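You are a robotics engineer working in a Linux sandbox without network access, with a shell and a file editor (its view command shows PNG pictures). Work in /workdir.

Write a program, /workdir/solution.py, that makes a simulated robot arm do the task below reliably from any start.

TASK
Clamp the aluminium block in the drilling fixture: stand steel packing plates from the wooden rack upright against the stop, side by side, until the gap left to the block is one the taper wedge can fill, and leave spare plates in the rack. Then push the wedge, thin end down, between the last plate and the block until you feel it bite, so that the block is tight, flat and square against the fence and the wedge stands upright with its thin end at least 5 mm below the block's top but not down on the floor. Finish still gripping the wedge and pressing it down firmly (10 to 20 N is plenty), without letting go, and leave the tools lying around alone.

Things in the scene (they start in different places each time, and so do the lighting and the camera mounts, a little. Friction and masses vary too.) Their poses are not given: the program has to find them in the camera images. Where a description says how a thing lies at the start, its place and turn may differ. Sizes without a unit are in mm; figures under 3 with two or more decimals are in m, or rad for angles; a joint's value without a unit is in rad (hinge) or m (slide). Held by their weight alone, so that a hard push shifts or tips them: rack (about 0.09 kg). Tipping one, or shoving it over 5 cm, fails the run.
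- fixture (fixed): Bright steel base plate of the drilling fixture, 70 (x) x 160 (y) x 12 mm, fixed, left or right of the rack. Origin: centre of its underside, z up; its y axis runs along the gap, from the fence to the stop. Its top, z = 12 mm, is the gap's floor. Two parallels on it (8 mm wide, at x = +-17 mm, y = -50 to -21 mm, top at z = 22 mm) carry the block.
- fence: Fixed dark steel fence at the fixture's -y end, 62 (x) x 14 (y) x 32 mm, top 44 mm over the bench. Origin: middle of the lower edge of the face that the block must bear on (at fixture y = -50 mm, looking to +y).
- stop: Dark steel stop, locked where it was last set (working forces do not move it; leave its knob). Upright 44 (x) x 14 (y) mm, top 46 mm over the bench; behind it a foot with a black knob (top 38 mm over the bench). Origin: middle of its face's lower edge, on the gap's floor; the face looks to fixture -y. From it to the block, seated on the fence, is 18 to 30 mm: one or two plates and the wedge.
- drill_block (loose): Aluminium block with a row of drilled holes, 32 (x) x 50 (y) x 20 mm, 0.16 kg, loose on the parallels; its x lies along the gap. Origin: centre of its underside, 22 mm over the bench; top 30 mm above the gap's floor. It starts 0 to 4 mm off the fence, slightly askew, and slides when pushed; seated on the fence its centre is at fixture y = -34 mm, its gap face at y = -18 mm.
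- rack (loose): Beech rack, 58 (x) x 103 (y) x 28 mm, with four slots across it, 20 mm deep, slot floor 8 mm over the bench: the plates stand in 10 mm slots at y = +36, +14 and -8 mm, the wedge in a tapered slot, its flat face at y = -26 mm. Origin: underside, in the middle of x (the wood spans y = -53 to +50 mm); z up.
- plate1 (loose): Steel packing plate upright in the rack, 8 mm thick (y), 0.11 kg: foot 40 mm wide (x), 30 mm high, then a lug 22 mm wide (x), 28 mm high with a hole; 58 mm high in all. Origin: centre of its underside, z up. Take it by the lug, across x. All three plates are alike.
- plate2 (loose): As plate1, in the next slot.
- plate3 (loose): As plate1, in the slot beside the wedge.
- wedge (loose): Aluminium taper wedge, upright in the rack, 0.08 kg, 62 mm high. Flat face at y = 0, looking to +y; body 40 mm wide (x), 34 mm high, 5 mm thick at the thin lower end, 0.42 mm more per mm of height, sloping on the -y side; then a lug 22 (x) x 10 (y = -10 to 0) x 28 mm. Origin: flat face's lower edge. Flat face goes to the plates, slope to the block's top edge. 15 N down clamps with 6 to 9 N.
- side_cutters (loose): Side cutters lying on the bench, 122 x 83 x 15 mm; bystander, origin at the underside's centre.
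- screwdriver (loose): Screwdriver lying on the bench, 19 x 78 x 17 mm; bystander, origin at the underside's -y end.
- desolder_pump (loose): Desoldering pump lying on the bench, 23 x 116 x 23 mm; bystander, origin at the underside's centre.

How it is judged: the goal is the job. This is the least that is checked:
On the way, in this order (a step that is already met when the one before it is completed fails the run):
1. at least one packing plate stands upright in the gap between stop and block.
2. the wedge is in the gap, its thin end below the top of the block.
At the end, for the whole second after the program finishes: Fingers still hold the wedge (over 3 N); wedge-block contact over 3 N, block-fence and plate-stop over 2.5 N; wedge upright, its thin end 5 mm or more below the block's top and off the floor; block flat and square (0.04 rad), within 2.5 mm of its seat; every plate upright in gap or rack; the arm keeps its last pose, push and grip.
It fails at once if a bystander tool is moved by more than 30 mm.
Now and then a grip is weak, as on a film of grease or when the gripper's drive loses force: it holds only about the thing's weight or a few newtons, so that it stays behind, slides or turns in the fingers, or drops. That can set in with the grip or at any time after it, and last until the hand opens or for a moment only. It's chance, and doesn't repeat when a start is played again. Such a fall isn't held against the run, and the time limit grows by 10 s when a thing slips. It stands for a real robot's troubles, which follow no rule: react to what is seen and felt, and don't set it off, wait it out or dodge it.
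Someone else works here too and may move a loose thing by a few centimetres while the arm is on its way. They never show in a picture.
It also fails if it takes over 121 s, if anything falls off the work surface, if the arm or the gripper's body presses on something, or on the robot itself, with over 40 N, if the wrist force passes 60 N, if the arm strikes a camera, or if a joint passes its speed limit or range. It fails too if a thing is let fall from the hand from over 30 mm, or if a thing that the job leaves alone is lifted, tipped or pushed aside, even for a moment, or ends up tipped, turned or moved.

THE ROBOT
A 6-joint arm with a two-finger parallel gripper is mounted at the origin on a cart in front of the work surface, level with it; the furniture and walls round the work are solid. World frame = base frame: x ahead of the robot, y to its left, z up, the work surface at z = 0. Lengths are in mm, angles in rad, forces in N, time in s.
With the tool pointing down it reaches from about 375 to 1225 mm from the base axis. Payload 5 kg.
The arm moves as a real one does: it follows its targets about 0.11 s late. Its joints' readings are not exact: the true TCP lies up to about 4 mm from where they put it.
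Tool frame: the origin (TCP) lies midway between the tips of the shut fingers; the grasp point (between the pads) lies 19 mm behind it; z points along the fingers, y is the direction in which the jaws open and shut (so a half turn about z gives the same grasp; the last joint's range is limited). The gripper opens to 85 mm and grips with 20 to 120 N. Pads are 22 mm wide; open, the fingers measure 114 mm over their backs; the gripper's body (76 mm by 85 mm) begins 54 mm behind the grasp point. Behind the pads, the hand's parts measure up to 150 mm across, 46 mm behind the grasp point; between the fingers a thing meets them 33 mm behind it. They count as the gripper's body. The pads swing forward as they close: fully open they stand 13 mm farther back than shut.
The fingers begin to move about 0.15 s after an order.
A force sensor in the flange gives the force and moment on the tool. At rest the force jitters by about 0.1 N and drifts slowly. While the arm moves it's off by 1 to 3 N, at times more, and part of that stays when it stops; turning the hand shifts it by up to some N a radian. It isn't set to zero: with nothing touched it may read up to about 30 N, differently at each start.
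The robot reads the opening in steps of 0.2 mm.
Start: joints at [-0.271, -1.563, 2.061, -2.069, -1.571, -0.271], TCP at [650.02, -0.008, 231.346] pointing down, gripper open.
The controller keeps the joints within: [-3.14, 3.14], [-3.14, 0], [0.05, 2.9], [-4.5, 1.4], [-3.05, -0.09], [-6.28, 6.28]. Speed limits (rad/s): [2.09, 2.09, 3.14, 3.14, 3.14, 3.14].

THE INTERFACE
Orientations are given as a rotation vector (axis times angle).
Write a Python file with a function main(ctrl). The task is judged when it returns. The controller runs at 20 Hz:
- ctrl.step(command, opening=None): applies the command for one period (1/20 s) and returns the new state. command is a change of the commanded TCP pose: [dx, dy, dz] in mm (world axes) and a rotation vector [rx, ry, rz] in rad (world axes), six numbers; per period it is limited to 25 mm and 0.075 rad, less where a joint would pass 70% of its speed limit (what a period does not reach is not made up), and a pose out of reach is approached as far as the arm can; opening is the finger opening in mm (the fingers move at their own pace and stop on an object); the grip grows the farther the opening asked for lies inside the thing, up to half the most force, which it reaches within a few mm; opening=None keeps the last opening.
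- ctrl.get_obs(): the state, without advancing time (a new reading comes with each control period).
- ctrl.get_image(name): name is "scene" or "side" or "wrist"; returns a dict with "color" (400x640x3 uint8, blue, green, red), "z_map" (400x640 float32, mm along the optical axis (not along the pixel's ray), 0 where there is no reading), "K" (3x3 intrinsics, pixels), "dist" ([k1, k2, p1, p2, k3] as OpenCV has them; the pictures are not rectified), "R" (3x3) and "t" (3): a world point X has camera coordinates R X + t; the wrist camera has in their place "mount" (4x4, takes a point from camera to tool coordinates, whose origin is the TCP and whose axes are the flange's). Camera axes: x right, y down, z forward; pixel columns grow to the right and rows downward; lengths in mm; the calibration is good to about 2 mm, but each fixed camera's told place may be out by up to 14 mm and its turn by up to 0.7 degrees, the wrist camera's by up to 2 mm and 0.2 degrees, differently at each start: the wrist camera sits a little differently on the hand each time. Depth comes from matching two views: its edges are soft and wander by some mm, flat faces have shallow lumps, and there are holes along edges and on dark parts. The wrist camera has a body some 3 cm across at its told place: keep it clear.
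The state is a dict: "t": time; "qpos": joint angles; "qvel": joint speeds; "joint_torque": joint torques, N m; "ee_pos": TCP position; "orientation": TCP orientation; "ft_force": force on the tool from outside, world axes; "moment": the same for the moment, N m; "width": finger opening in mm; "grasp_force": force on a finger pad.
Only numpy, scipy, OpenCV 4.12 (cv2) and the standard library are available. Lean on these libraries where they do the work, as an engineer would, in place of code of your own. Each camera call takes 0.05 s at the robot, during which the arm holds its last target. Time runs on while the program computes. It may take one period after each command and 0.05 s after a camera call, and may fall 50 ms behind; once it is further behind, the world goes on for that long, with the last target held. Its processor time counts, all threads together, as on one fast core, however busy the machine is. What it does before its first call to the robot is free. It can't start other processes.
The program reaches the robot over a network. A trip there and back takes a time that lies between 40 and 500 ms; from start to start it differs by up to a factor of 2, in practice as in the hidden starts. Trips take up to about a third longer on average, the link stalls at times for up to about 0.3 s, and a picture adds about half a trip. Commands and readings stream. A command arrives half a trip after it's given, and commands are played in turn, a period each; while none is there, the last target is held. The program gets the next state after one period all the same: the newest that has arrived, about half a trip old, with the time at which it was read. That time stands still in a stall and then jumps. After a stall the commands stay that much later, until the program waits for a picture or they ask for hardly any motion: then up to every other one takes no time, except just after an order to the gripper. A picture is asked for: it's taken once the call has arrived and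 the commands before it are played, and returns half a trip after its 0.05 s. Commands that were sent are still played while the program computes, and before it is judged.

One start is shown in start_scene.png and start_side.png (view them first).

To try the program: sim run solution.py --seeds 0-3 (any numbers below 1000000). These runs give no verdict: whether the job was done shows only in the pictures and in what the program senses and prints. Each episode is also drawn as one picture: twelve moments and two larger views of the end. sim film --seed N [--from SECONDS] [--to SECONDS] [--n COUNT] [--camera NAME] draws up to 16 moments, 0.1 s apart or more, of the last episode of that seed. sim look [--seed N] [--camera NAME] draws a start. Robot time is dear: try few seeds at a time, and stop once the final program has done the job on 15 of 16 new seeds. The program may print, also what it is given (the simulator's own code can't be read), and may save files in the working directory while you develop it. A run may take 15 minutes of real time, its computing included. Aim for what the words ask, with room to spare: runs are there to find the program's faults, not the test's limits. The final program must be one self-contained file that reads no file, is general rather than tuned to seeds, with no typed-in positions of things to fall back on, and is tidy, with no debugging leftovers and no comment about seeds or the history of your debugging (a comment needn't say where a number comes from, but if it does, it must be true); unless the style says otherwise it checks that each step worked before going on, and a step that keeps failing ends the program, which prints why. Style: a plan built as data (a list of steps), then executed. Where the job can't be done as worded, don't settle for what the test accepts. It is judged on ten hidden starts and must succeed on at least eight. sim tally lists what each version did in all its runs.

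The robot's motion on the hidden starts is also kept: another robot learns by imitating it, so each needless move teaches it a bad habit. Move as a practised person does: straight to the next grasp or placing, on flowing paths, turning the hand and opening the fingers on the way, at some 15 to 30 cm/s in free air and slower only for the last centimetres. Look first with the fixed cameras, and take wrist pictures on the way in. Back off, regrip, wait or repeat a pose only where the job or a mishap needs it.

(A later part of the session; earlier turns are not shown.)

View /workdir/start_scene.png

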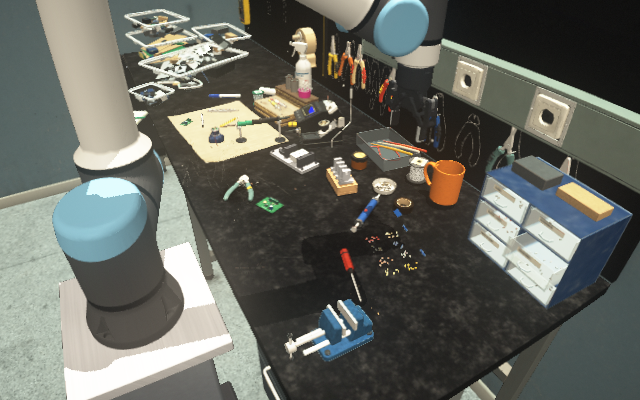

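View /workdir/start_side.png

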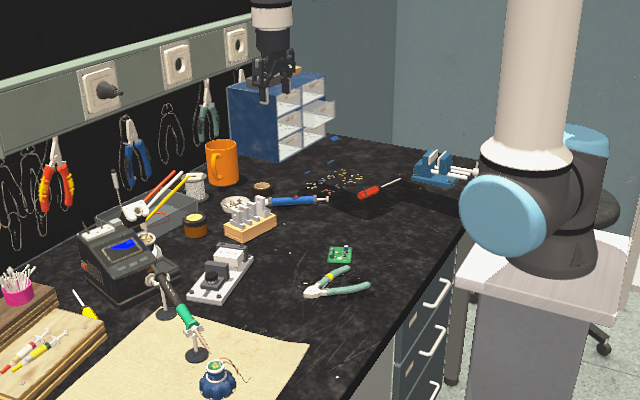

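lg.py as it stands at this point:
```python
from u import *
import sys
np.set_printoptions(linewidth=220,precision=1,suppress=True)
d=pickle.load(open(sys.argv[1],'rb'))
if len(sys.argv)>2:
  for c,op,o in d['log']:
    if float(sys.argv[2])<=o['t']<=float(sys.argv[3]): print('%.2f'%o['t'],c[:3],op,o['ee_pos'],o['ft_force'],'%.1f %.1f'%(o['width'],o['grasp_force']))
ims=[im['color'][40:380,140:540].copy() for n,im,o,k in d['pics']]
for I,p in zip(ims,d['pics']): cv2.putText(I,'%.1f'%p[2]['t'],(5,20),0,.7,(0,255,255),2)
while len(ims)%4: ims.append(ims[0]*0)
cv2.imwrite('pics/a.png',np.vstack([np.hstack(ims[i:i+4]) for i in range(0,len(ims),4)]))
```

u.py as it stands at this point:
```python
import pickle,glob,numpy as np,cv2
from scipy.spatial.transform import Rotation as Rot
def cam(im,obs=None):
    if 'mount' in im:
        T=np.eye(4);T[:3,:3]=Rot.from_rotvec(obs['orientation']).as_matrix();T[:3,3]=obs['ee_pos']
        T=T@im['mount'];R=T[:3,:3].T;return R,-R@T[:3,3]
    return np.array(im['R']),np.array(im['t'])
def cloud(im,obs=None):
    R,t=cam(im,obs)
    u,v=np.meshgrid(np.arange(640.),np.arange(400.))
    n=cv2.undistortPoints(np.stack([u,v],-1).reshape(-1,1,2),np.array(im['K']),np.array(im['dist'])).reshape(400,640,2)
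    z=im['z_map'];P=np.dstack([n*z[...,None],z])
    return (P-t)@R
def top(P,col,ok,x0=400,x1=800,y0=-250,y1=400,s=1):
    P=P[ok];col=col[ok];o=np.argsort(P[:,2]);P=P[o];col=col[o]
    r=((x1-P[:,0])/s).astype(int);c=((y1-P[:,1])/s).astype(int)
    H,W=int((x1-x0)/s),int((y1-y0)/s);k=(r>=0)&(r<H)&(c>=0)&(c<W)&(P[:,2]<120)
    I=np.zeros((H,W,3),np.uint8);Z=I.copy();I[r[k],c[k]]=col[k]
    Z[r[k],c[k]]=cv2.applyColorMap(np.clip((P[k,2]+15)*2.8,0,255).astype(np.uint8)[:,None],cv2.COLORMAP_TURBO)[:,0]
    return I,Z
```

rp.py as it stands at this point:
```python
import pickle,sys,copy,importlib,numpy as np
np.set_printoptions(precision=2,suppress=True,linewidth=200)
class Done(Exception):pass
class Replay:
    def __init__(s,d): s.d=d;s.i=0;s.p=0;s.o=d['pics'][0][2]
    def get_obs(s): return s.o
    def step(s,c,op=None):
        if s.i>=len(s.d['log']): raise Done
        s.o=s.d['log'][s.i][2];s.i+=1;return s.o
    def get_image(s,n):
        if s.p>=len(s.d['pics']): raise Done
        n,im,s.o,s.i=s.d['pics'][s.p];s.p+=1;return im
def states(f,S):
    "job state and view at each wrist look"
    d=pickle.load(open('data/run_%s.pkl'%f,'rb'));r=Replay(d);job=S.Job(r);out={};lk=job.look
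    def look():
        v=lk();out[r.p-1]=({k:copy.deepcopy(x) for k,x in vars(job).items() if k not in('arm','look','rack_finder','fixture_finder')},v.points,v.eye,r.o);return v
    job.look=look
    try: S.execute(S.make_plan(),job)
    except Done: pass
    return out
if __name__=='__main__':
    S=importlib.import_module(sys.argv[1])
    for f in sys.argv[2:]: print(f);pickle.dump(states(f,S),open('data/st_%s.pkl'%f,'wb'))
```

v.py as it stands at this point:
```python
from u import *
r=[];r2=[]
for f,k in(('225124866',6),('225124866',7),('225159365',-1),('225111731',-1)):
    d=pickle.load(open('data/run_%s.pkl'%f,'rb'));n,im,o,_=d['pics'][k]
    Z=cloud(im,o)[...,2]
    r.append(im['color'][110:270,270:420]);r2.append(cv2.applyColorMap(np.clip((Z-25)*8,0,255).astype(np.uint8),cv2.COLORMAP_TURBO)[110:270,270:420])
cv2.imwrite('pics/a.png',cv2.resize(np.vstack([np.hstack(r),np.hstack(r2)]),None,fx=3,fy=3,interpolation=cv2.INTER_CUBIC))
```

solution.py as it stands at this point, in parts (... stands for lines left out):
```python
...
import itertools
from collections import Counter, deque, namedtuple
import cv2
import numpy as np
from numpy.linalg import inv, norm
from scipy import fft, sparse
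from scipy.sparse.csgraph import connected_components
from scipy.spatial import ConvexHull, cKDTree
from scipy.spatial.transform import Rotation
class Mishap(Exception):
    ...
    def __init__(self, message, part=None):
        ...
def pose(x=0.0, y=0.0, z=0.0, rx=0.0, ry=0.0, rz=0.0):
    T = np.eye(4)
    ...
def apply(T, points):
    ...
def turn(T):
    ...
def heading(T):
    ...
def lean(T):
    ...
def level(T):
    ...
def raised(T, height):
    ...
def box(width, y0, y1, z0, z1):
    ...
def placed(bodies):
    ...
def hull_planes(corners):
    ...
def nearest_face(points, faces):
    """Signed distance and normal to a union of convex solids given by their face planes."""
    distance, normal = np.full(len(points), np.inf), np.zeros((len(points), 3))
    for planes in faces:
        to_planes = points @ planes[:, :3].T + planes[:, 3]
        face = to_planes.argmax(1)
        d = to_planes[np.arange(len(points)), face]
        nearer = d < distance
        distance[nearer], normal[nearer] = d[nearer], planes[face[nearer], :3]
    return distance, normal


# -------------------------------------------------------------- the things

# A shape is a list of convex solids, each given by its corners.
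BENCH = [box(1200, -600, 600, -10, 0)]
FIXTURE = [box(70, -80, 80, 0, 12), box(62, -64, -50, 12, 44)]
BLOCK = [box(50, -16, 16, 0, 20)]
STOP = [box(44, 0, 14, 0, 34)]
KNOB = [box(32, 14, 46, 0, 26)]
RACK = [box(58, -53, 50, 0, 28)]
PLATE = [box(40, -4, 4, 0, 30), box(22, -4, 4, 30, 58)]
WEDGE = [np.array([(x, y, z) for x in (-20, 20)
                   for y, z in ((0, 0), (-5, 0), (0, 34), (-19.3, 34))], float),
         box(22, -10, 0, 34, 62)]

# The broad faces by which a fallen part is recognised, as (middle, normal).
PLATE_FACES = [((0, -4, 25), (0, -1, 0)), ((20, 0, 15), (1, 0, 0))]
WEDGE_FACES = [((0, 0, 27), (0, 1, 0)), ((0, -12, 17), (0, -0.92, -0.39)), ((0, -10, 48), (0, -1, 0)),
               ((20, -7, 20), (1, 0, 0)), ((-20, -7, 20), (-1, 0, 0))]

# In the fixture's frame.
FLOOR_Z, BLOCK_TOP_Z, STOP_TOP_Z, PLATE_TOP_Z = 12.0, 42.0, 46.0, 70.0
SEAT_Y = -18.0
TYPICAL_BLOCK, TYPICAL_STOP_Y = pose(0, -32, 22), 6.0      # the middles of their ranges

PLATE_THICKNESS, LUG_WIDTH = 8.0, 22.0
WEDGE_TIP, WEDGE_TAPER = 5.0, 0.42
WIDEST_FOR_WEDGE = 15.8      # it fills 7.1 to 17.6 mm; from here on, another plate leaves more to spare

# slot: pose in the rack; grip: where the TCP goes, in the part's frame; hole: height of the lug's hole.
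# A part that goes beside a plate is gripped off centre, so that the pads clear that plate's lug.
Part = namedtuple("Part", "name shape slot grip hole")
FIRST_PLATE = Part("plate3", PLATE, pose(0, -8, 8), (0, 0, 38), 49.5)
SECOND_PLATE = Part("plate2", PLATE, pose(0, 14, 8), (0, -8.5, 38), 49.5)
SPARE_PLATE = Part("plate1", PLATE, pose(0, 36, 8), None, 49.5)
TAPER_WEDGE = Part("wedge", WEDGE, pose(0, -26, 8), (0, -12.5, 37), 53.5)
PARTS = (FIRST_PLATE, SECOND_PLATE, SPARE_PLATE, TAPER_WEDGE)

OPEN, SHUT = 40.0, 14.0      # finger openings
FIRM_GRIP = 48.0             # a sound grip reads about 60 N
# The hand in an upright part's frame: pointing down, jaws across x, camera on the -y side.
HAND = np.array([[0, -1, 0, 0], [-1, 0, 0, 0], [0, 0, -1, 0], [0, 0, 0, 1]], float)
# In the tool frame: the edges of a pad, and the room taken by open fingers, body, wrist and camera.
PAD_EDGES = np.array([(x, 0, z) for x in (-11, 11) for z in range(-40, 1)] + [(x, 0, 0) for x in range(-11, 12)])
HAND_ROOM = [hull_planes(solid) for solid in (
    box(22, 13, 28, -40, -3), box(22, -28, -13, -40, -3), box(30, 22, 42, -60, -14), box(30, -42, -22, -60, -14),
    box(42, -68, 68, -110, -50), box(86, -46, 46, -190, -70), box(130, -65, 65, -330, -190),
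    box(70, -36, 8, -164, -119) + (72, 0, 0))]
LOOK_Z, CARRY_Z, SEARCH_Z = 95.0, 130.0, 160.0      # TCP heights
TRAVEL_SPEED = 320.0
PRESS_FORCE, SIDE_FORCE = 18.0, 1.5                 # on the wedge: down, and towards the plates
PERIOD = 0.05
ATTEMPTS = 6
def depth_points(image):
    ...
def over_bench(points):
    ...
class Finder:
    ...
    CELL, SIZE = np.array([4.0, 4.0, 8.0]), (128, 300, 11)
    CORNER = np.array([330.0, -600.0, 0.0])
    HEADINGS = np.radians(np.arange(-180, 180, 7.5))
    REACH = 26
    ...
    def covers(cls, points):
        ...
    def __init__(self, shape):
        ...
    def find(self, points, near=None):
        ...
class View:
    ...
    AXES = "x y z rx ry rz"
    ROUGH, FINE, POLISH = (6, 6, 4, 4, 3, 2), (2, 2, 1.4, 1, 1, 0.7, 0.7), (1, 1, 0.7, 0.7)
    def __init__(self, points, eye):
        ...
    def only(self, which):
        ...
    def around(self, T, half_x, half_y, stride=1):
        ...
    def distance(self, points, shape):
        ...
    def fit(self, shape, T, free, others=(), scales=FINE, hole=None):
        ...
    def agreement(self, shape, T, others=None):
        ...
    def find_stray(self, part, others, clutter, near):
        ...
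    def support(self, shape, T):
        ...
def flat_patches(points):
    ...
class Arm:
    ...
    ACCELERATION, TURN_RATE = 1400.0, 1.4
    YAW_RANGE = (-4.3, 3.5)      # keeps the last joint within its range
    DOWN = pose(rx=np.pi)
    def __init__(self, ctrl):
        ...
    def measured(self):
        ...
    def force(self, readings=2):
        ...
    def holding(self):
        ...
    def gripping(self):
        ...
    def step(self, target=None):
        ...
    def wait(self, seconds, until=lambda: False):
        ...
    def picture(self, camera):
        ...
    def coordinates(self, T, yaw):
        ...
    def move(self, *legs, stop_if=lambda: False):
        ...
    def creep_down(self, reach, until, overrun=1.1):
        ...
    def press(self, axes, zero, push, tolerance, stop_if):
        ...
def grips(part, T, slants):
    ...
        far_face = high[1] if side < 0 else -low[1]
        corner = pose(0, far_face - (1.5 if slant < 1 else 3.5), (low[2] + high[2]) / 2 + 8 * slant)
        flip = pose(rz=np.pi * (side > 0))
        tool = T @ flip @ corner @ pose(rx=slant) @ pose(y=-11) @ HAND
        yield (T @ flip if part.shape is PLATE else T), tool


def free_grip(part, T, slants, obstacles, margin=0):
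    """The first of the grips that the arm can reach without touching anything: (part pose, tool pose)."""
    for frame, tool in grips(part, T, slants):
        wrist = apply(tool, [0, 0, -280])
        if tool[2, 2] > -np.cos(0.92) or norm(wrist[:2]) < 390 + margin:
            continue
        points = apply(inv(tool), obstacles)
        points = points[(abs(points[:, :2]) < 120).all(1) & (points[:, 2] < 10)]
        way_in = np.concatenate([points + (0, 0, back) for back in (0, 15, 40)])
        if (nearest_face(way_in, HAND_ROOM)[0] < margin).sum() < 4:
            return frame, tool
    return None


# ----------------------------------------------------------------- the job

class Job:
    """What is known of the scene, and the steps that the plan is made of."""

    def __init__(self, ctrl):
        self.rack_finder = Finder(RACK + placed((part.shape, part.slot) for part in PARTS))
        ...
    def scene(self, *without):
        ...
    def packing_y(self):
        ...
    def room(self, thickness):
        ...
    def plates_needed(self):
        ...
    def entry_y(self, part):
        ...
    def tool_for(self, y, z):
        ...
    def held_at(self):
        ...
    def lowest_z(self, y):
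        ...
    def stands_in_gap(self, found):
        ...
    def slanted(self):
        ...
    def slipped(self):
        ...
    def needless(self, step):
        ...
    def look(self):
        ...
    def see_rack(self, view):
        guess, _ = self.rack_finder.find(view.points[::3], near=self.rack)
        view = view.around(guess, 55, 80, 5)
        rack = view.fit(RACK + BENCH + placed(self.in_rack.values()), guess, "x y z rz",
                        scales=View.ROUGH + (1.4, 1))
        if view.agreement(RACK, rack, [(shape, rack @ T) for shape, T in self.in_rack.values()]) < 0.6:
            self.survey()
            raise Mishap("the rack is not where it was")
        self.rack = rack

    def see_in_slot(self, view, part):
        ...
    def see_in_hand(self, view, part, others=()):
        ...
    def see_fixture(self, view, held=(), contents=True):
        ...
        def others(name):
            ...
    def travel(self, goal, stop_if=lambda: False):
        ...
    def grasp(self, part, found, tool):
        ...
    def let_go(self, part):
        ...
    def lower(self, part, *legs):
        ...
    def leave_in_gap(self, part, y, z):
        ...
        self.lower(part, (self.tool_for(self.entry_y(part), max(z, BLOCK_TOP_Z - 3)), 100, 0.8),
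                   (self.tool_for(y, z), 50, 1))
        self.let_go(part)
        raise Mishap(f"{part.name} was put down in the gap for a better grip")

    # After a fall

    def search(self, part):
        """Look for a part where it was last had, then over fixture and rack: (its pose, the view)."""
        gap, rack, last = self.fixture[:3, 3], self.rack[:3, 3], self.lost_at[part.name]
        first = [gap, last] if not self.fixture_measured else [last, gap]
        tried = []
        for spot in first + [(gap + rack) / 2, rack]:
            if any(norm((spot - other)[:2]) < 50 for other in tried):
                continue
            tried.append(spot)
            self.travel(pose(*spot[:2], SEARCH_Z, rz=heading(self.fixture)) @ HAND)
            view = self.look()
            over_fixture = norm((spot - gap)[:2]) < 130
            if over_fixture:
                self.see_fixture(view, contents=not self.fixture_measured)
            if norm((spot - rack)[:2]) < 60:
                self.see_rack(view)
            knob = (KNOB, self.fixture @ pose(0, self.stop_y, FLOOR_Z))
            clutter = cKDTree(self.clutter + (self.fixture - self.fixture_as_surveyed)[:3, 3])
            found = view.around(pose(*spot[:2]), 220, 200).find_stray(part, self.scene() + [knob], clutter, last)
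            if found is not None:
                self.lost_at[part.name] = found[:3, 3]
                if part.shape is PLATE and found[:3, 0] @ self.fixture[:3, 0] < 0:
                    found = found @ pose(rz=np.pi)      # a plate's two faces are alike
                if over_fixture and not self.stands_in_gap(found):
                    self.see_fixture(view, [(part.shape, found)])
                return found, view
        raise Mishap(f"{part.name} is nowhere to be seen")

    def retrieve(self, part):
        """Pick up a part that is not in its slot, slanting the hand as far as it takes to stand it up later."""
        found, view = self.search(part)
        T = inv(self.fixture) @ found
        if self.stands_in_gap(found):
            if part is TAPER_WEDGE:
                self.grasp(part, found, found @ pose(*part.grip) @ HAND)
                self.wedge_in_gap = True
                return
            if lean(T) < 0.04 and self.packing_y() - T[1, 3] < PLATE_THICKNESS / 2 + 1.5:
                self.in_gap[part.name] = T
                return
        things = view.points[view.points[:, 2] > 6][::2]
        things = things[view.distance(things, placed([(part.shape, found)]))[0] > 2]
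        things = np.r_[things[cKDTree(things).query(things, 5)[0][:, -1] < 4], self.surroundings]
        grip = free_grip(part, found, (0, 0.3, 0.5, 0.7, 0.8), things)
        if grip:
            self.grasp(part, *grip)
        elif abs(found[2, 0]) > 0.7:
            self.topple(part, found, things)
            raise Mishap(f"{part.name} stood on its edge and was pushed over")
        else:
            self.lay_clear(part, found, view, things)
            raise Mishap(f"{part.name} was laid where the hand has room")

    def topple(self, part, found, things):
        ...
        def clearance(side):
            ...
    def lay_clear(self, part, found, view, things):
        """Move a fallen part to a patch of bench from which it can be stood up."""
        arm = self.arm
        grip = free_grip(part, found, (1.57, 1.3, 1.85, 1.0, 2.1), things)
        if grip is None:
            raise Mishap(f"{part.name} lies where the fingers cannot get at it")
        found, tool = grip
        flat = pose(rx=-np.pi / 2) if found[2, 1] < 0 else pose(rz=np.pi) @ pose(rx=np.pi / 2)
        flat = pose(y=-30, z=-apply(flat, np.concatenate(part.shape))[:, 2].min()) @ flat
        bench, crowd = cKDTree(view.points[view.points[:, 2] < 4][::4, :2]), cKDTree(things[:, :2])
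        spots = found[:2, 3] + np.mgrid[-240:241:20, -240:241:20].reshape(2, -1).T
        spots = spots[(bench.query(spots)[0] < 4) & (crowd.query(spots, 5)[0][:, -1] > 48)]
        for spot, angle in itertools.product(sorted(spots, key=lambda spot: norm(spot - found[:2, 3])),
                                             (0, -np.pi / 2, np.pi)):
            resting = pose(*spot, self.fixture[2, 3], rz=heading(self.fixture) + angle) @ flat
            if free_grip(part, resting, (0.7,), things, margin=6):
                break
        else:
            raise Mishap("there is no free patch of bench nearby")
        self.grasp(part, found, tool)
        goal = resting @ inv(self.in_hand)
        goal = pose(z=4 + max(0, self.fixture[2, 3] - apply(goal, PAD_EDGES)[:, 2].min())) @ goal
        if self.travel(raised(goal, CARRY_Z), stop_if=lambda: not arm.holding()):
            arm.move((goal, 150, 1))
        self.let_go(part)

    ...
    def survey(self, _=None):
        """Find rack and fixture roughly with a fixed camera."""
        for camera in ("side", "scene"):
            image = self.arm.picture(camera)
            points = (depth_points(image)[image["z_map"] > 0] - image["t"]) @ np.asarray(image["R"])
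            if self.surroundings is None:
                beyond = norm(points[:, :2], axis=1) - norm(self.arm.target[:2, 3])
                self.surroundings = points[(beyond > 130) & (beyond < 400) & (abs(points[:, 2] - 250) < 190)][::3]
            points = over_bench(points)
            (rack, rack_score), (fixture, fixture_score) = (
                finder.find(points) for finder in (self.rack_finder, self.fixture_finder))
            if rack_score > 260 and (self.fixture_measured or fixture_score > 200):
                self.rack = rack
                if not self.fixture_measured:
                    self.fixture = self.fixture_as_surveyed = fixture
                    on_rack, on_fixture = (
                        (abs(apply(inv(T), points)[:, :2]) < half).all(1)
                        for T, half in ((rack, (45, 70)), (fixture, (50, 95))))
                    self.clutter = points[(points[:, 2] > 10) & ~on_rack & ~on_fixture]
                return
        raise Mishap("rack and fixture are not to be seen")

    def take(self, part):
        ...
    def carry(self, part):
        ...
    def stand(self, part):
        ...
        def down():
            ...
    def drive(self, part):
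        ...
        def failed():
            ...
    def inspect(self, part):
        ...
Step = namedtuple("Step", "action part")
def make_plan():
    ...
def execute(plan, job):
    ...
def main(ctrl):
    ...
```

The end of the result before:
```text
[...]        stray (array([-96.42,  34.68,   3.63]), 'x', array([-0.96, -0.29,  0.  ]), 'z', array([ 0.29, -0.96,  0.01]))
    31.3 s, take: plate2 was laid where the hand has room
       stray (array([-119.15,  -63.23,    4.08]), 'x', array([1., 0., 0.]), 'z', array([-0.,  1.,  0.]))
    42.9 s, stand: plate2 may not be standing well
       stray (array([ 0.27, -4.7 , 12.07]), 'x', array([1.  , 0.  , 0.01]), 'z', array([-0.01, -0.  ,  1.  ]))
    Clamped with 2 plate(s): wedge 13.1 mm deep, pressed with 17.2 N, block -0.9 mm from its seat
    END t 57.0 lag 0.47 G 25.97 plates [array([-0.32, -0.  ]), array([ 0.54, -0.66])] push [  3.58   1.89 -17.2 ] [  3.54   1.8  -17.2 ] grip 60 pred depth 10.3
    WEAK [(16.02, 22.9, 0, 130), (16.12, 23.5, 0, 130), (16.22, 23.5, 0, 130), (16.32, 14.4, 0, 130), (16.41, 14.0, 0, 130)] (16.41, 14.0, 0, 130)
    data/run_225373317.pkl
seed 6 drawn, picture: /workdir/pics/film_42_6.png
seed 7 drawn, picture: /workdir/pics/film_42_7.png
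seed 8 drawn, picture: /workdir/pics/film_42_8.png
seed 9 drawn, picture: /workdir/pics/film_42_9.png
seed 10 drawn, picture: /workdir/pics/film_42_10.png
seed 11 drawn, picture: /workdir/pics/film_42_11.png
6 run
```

```bash
cd /workdir; sim film --seed 6 --from 28 --to 38.7 --n 12 --camera side; python3 lg.py data/run_225301822.pkl; ls -t pics | head -3
```

View /workdir/pics/film_42_6.png

View /workdir/pics/a.png

```text
picture: /workdir/pics/part_1_6.png
a.png
part_1_6.png
film_42_11.png
```

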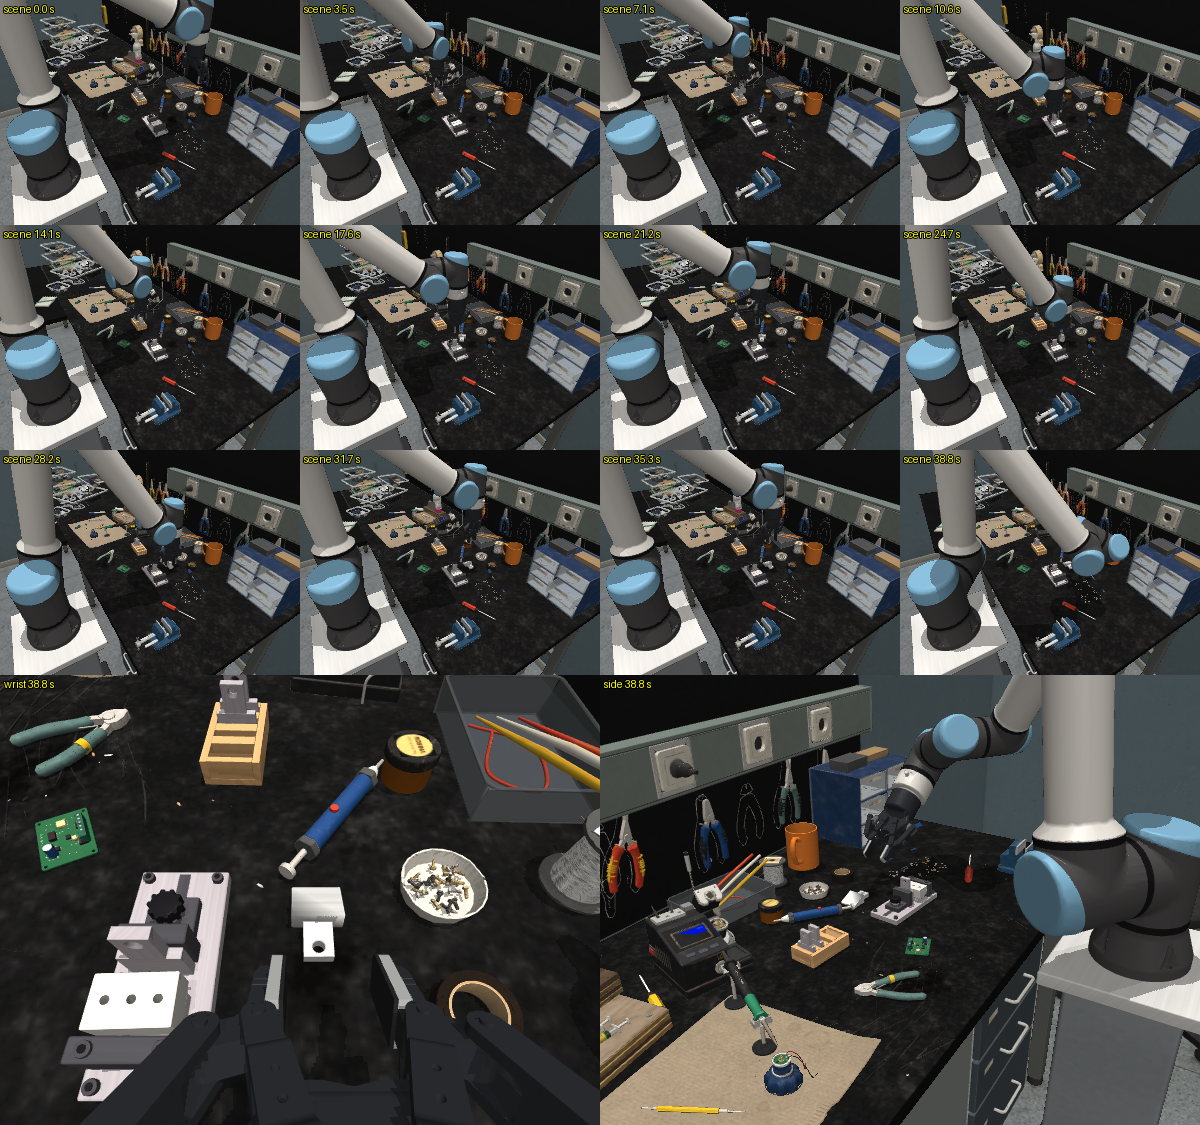

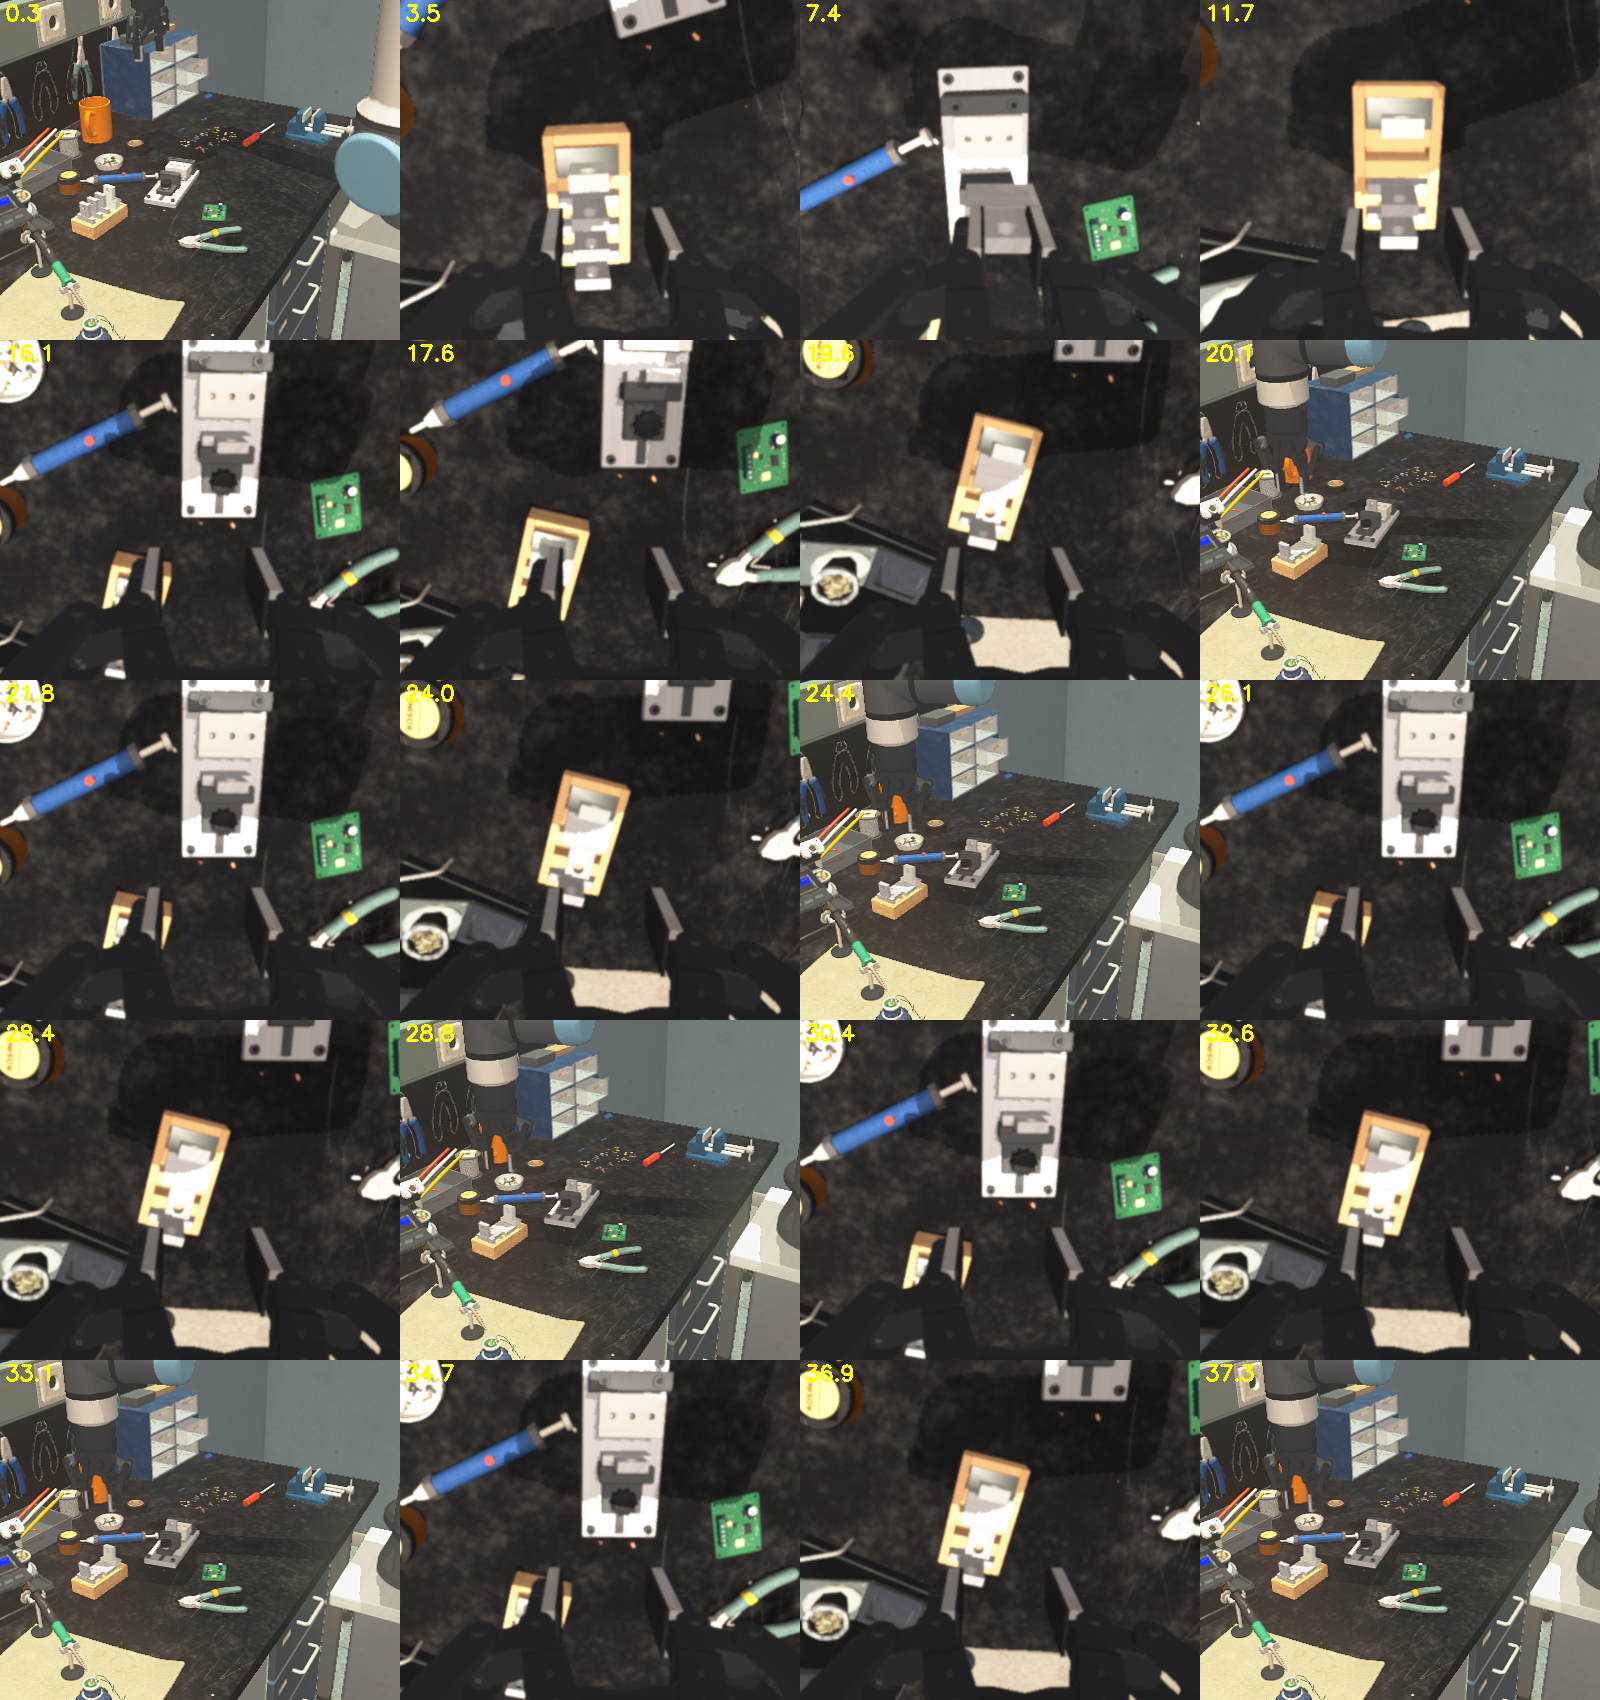

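```bash
cd /workdir; cat > v.py <<'E'
from u import *
fs=sorted(glob.glob('data/start*'));d=pickle.load(open(fs[1],'rb'))
P=cloud(d['wrist'],d['obs']);ok=d['wrist']['z_map']>0
I,Z=top(P,d['wrist']['color'],ok,x0=450,x1=800,y0=-250,y1=100,s=1)
a=cv2.resize(np.hstack([I,Z]),None,fx=2,fy=2)
b=cv2.resize(np.hstack([d['scene']['color'][180:300,330:470],d['side']['color'][130:250,270:410]]),None,fx=5,fy=5,interpolation=cv2.INTER_CUBIC)
b=(255*(b/255.)**.55).astype(np.uint8)
cv2.imwrite('pics/a.png',np.vstack([a,b]))
q=P[ok];q=q[(q[:,0]>530)&(q[:,0]<690)&(q[:,1]<0)&(q[:,1]>-200)&(q[:,2]>6)&(q[:,2]<120)];print(np.histogram(q[:,2],np.arange(0,120,8)))
E
python3 v.py
```

View /workdir/pics/a.png

```text
(array([214, 360, 191, 101,  95, 125,  13,   0,   1,   2,   3,   1,   1,
         3]), array([  0,   8,  16,  24,  32,  40,  48,  56,  64,  72,  80,  88,  96,
       104, 112]))
```

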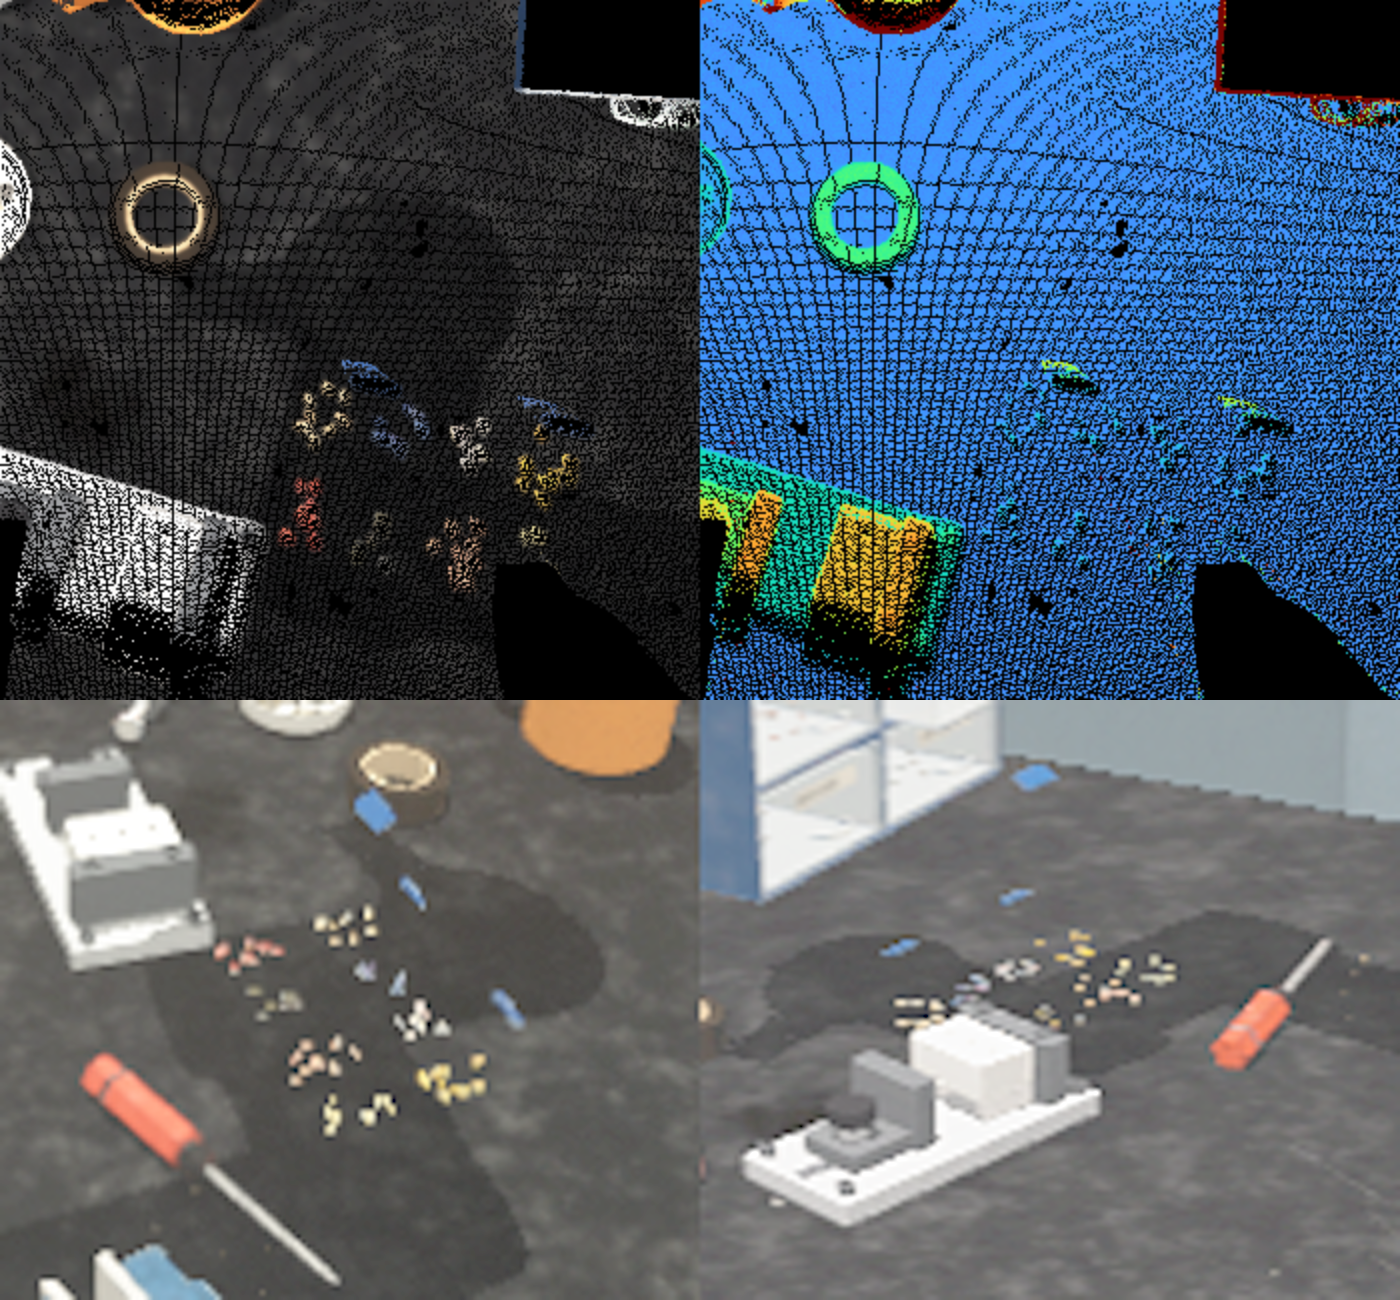

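```bash
cd /workdir; cp solution.py sol_v2.py; OMP_NUM_THREADS=1 python3 rp.py sol_v2 225301822 225366969 | cut -c1-80; python3 - <<'E'
s=open('solution.py').read()
def rep(a,b):
    global s
    assert s.count(a)==1,a
    s=s.replace(a,b)
def between(a,b,new):
    global s
    i=s.index(a);j=s.index(b,i);s=s[:i]+new+s[j:]
rep("view.agreement(RACK, rack, [(shape, rack @ T) for shape, T in self.in_rack.values()]) < 0.6","view.agreement(RACK, rack) < 0.5")
between("def free_grip","# ----------------------------------------------------------------- the job","")
rep('''    def search(self, part):''','''    def off_route(self, point):
        """How far a point lies, seen from above, from the way between rack and fixture."""
        route = np.linspace(self.rack[:2, 3], self.fixture[:2, 3], 20)
        return norm(route - point[:2], axis=1).min()

    def free_grip(self, part, T, slants, obstacles, margin=0):
        """The first of the grips that the arm can reach without touching anything: (part pose, tool pose)."""
        for frame, tool in grips(part, T, slants):
            body, wrist = apply(tool, [[0, 0, -170], [0, 0, -280]])
            if tool[2, 2] > -np.cos(0.92) or norm(wrist[:2]) < 390 + margin:
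                continue
            # Clear plastic does not show in depth, so a low hand keeps to where the job has room.
            if body[2] < 150 and self.off_route(body) > 130 - margin:
                continue
            points = apply(inv(tool), obstacles)
            points = points[(abs(points[:, :2]) < 120).all(1) & (points[:, 2] < 10)]
            way_in = np.concatenate([points + (0, 0, back) for back in (0, 15, 40)])
            if (nearest_face(way_in, HAND_ROOM)[0] < margin).sum() < 4:
                return frame, tool
        return None

    def search(self, part):''')
s=s.replace("= free_grip(","= self.free_grip(").replace("if free_grip(","if self.free_grip(")
rep('''        for spot, angle in itertools.product(sorted(spots, key=lambda spot: norm(spot - found[:2, 3])),
                                             (0, -np.pi / 2, np.pi)):
''','''        spots = sorted((spot for spot in spots if self.off_route(spot) < 150),
                       key=lambda spot: norm(spot - found[:2, 3]))
        for angle, spot in itertools.product((0, np.pi / 4, -np.pi / 4, np.pi, -np.pi / 2), spots):
''')
rep("box(130, -65, 65, -330, -190)","box(130, -65, 65, -250, -190),\n    box(200, -100, 100, -400, -250)")
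rep('''                beyond = norm(points[:, :2], axis=1) - norm(self.arm.target[:2, 3])
                self.surroundings = points[(beyond > 130) & (beyond < 400) & (abs(points[:, 2] - 250) < 190)][::3]
''','''                away = points - self.arm.target[:3, 3]
                beyond_arm = (away[:, 0] > 0) & (norm(away[:, :2], axis=1) > 130) & (norm(away, axis=1) < 800)
                self.surroundings = points[beyond_arm & (points[:, 2] > 60)][::3]
''')
open('solution.py','w').write(s)
E
cat > v.py <<'E'
from rp import *
import solution as S,time
from numpy.linalg import inv
for f in ('225301822','225366969'):
  st=pickle.load(open('data/st_%s.pkl'%f,'rb'));job=S.Job(Replay(pickle.load(open('data/run_%s.pkl'%f,'rb'))));job.survey();sur=job.surroundings
  for k,(j,P,e,o) in st.items():
    vars(job).update(j);v=S.View(P,e);job.surroundings=sur
    job.in_rack={n:(getattr(S,'WEDGE' if n=='wedge' else 'PLATE'),T) for n,(s,T) in job.in_rack.items()}
    if np.linalg.norm(o['ee_pos'][:2]-job.rack[:2,3])<60 and k<10:
        job.survey=lambda:0
        try: job.see_rack(v)
        except S.Mishap as m: print(m)
        w=v.around(job.rack,55,80,5);print(f,k,[round(w.agreement(S.RACK,job.rack@S.pose(*d)),2) for d in((0,0),(8,0),(0,22),(40,0))])
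    if abs(o['ee_pos'][2]-160)<2 and k<7:
        knob=(S.KNOB,job.fixture@S.pose(0,job.stop_y,12));cl=S.cKDTree(job.clutter+(job.fixture-job.fixture_as_surveyed)[:3,3])
        T=v.around(S.pose(*o['ee_pos'][:2]),220,200).find_stray(S.SECOND_PLATE,job.scene()+[knob],cl,o['ee_pos'])
        if T is None: print(k,None);continue
        job.search=lambda p:(T,v);job.grasp=lambda p,f,t:print('  grasp',t[:3,2],t[:3,3]);job.travel=lambda g,stop_if:print('  to',g[:3,3],g[:3,0]);job.let_go=lambda p:0;job.in_hand=S.HAND
        t=time.time();print(k,(inv(job.rack)@T)[:3,2:].T)
        try: job.retrieve(S.SECOND_PLATE)
        except S.Mishap as m: print(' ',m,time.time()-t)
E
OMP_NUM_THREADS=1 python3 v.py
```

```text
225301822
14.8 s, carry: plate2 slipped out of the fingers
20.1 s, take: the rack is not where it was
24.4 s, take: the rack is not where it was
28.8 s, take: the rack is not where it was
33.1 s, take: the rack is not where it was
37.3 s, take: the rack is not where it was
Giving up, as this keeps failing: the rack is not where it was
225366969
15.8 s, carry: plate2 slipped out of the fingers
27.0 s, take: plate2 was laid where the hand has room
46.8 s, stand: plate2 may not be standing well
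Clamped with 2 plate(s): wedge 22.5 mm deep, pressed with 17.3 N, block -1.3 mm 
225301822 1 [np.float64(0.97), np.float64(0.75), np.float64(0.83), np.float64(0.34)]
225301822 3 [np.float64(0.84), np.float64(0.64), np.float64(0.72), np.float64(0.32)]
4 None
5 None
225301822 6 [np.float64(0.86), np.float64(0.57), np.float64(0.64), np.float64(0.27)]
6 [[ -0.03   1.     0.  ]
 [ -1.97 -26.43  31.97]]
  grasp [ 0. -0. -1.] [563.28 360.5   33.38]
  to [456.13 344.57 130.  ] [-0.  0.  1.]
  plate2 was laid where the hand has room 0.4795663356781006
225301822 9 [np.float64(0.86), np.float64(0.59), np.float64(0.69), np.float64(0.27)]
225366969 1 [np.float64(0.96), np.float64(0.69), np.float64(0.84), np.float64(0.32)]
225366969 3 [np.float64(0.84), np.float64(0.65), np.float64(0.72), np.float64(0.33)]
4 [[  0.1   -0.99   0.  ]
 [ -4.48 -64.48   3.62]]
  grasp [ 0. -0. -1.] [572.28 250.16   3.75]
  to [452.33 264.29 130.  ] [-0. -0.  1.]
  plate2 was laid where the hand has room 0.14169764518737793
5 [[ -0.42  -0.91  -0.  ]
 [-38.68 -68.25   4.23]]
  grasp [ 0.18  0.74 -0.64] [516.17 241.67  10.57]
225366969 8 [np.float64(0.83), np.float64(0.71), np.float64(0.7), np.float64(0.4)]
```

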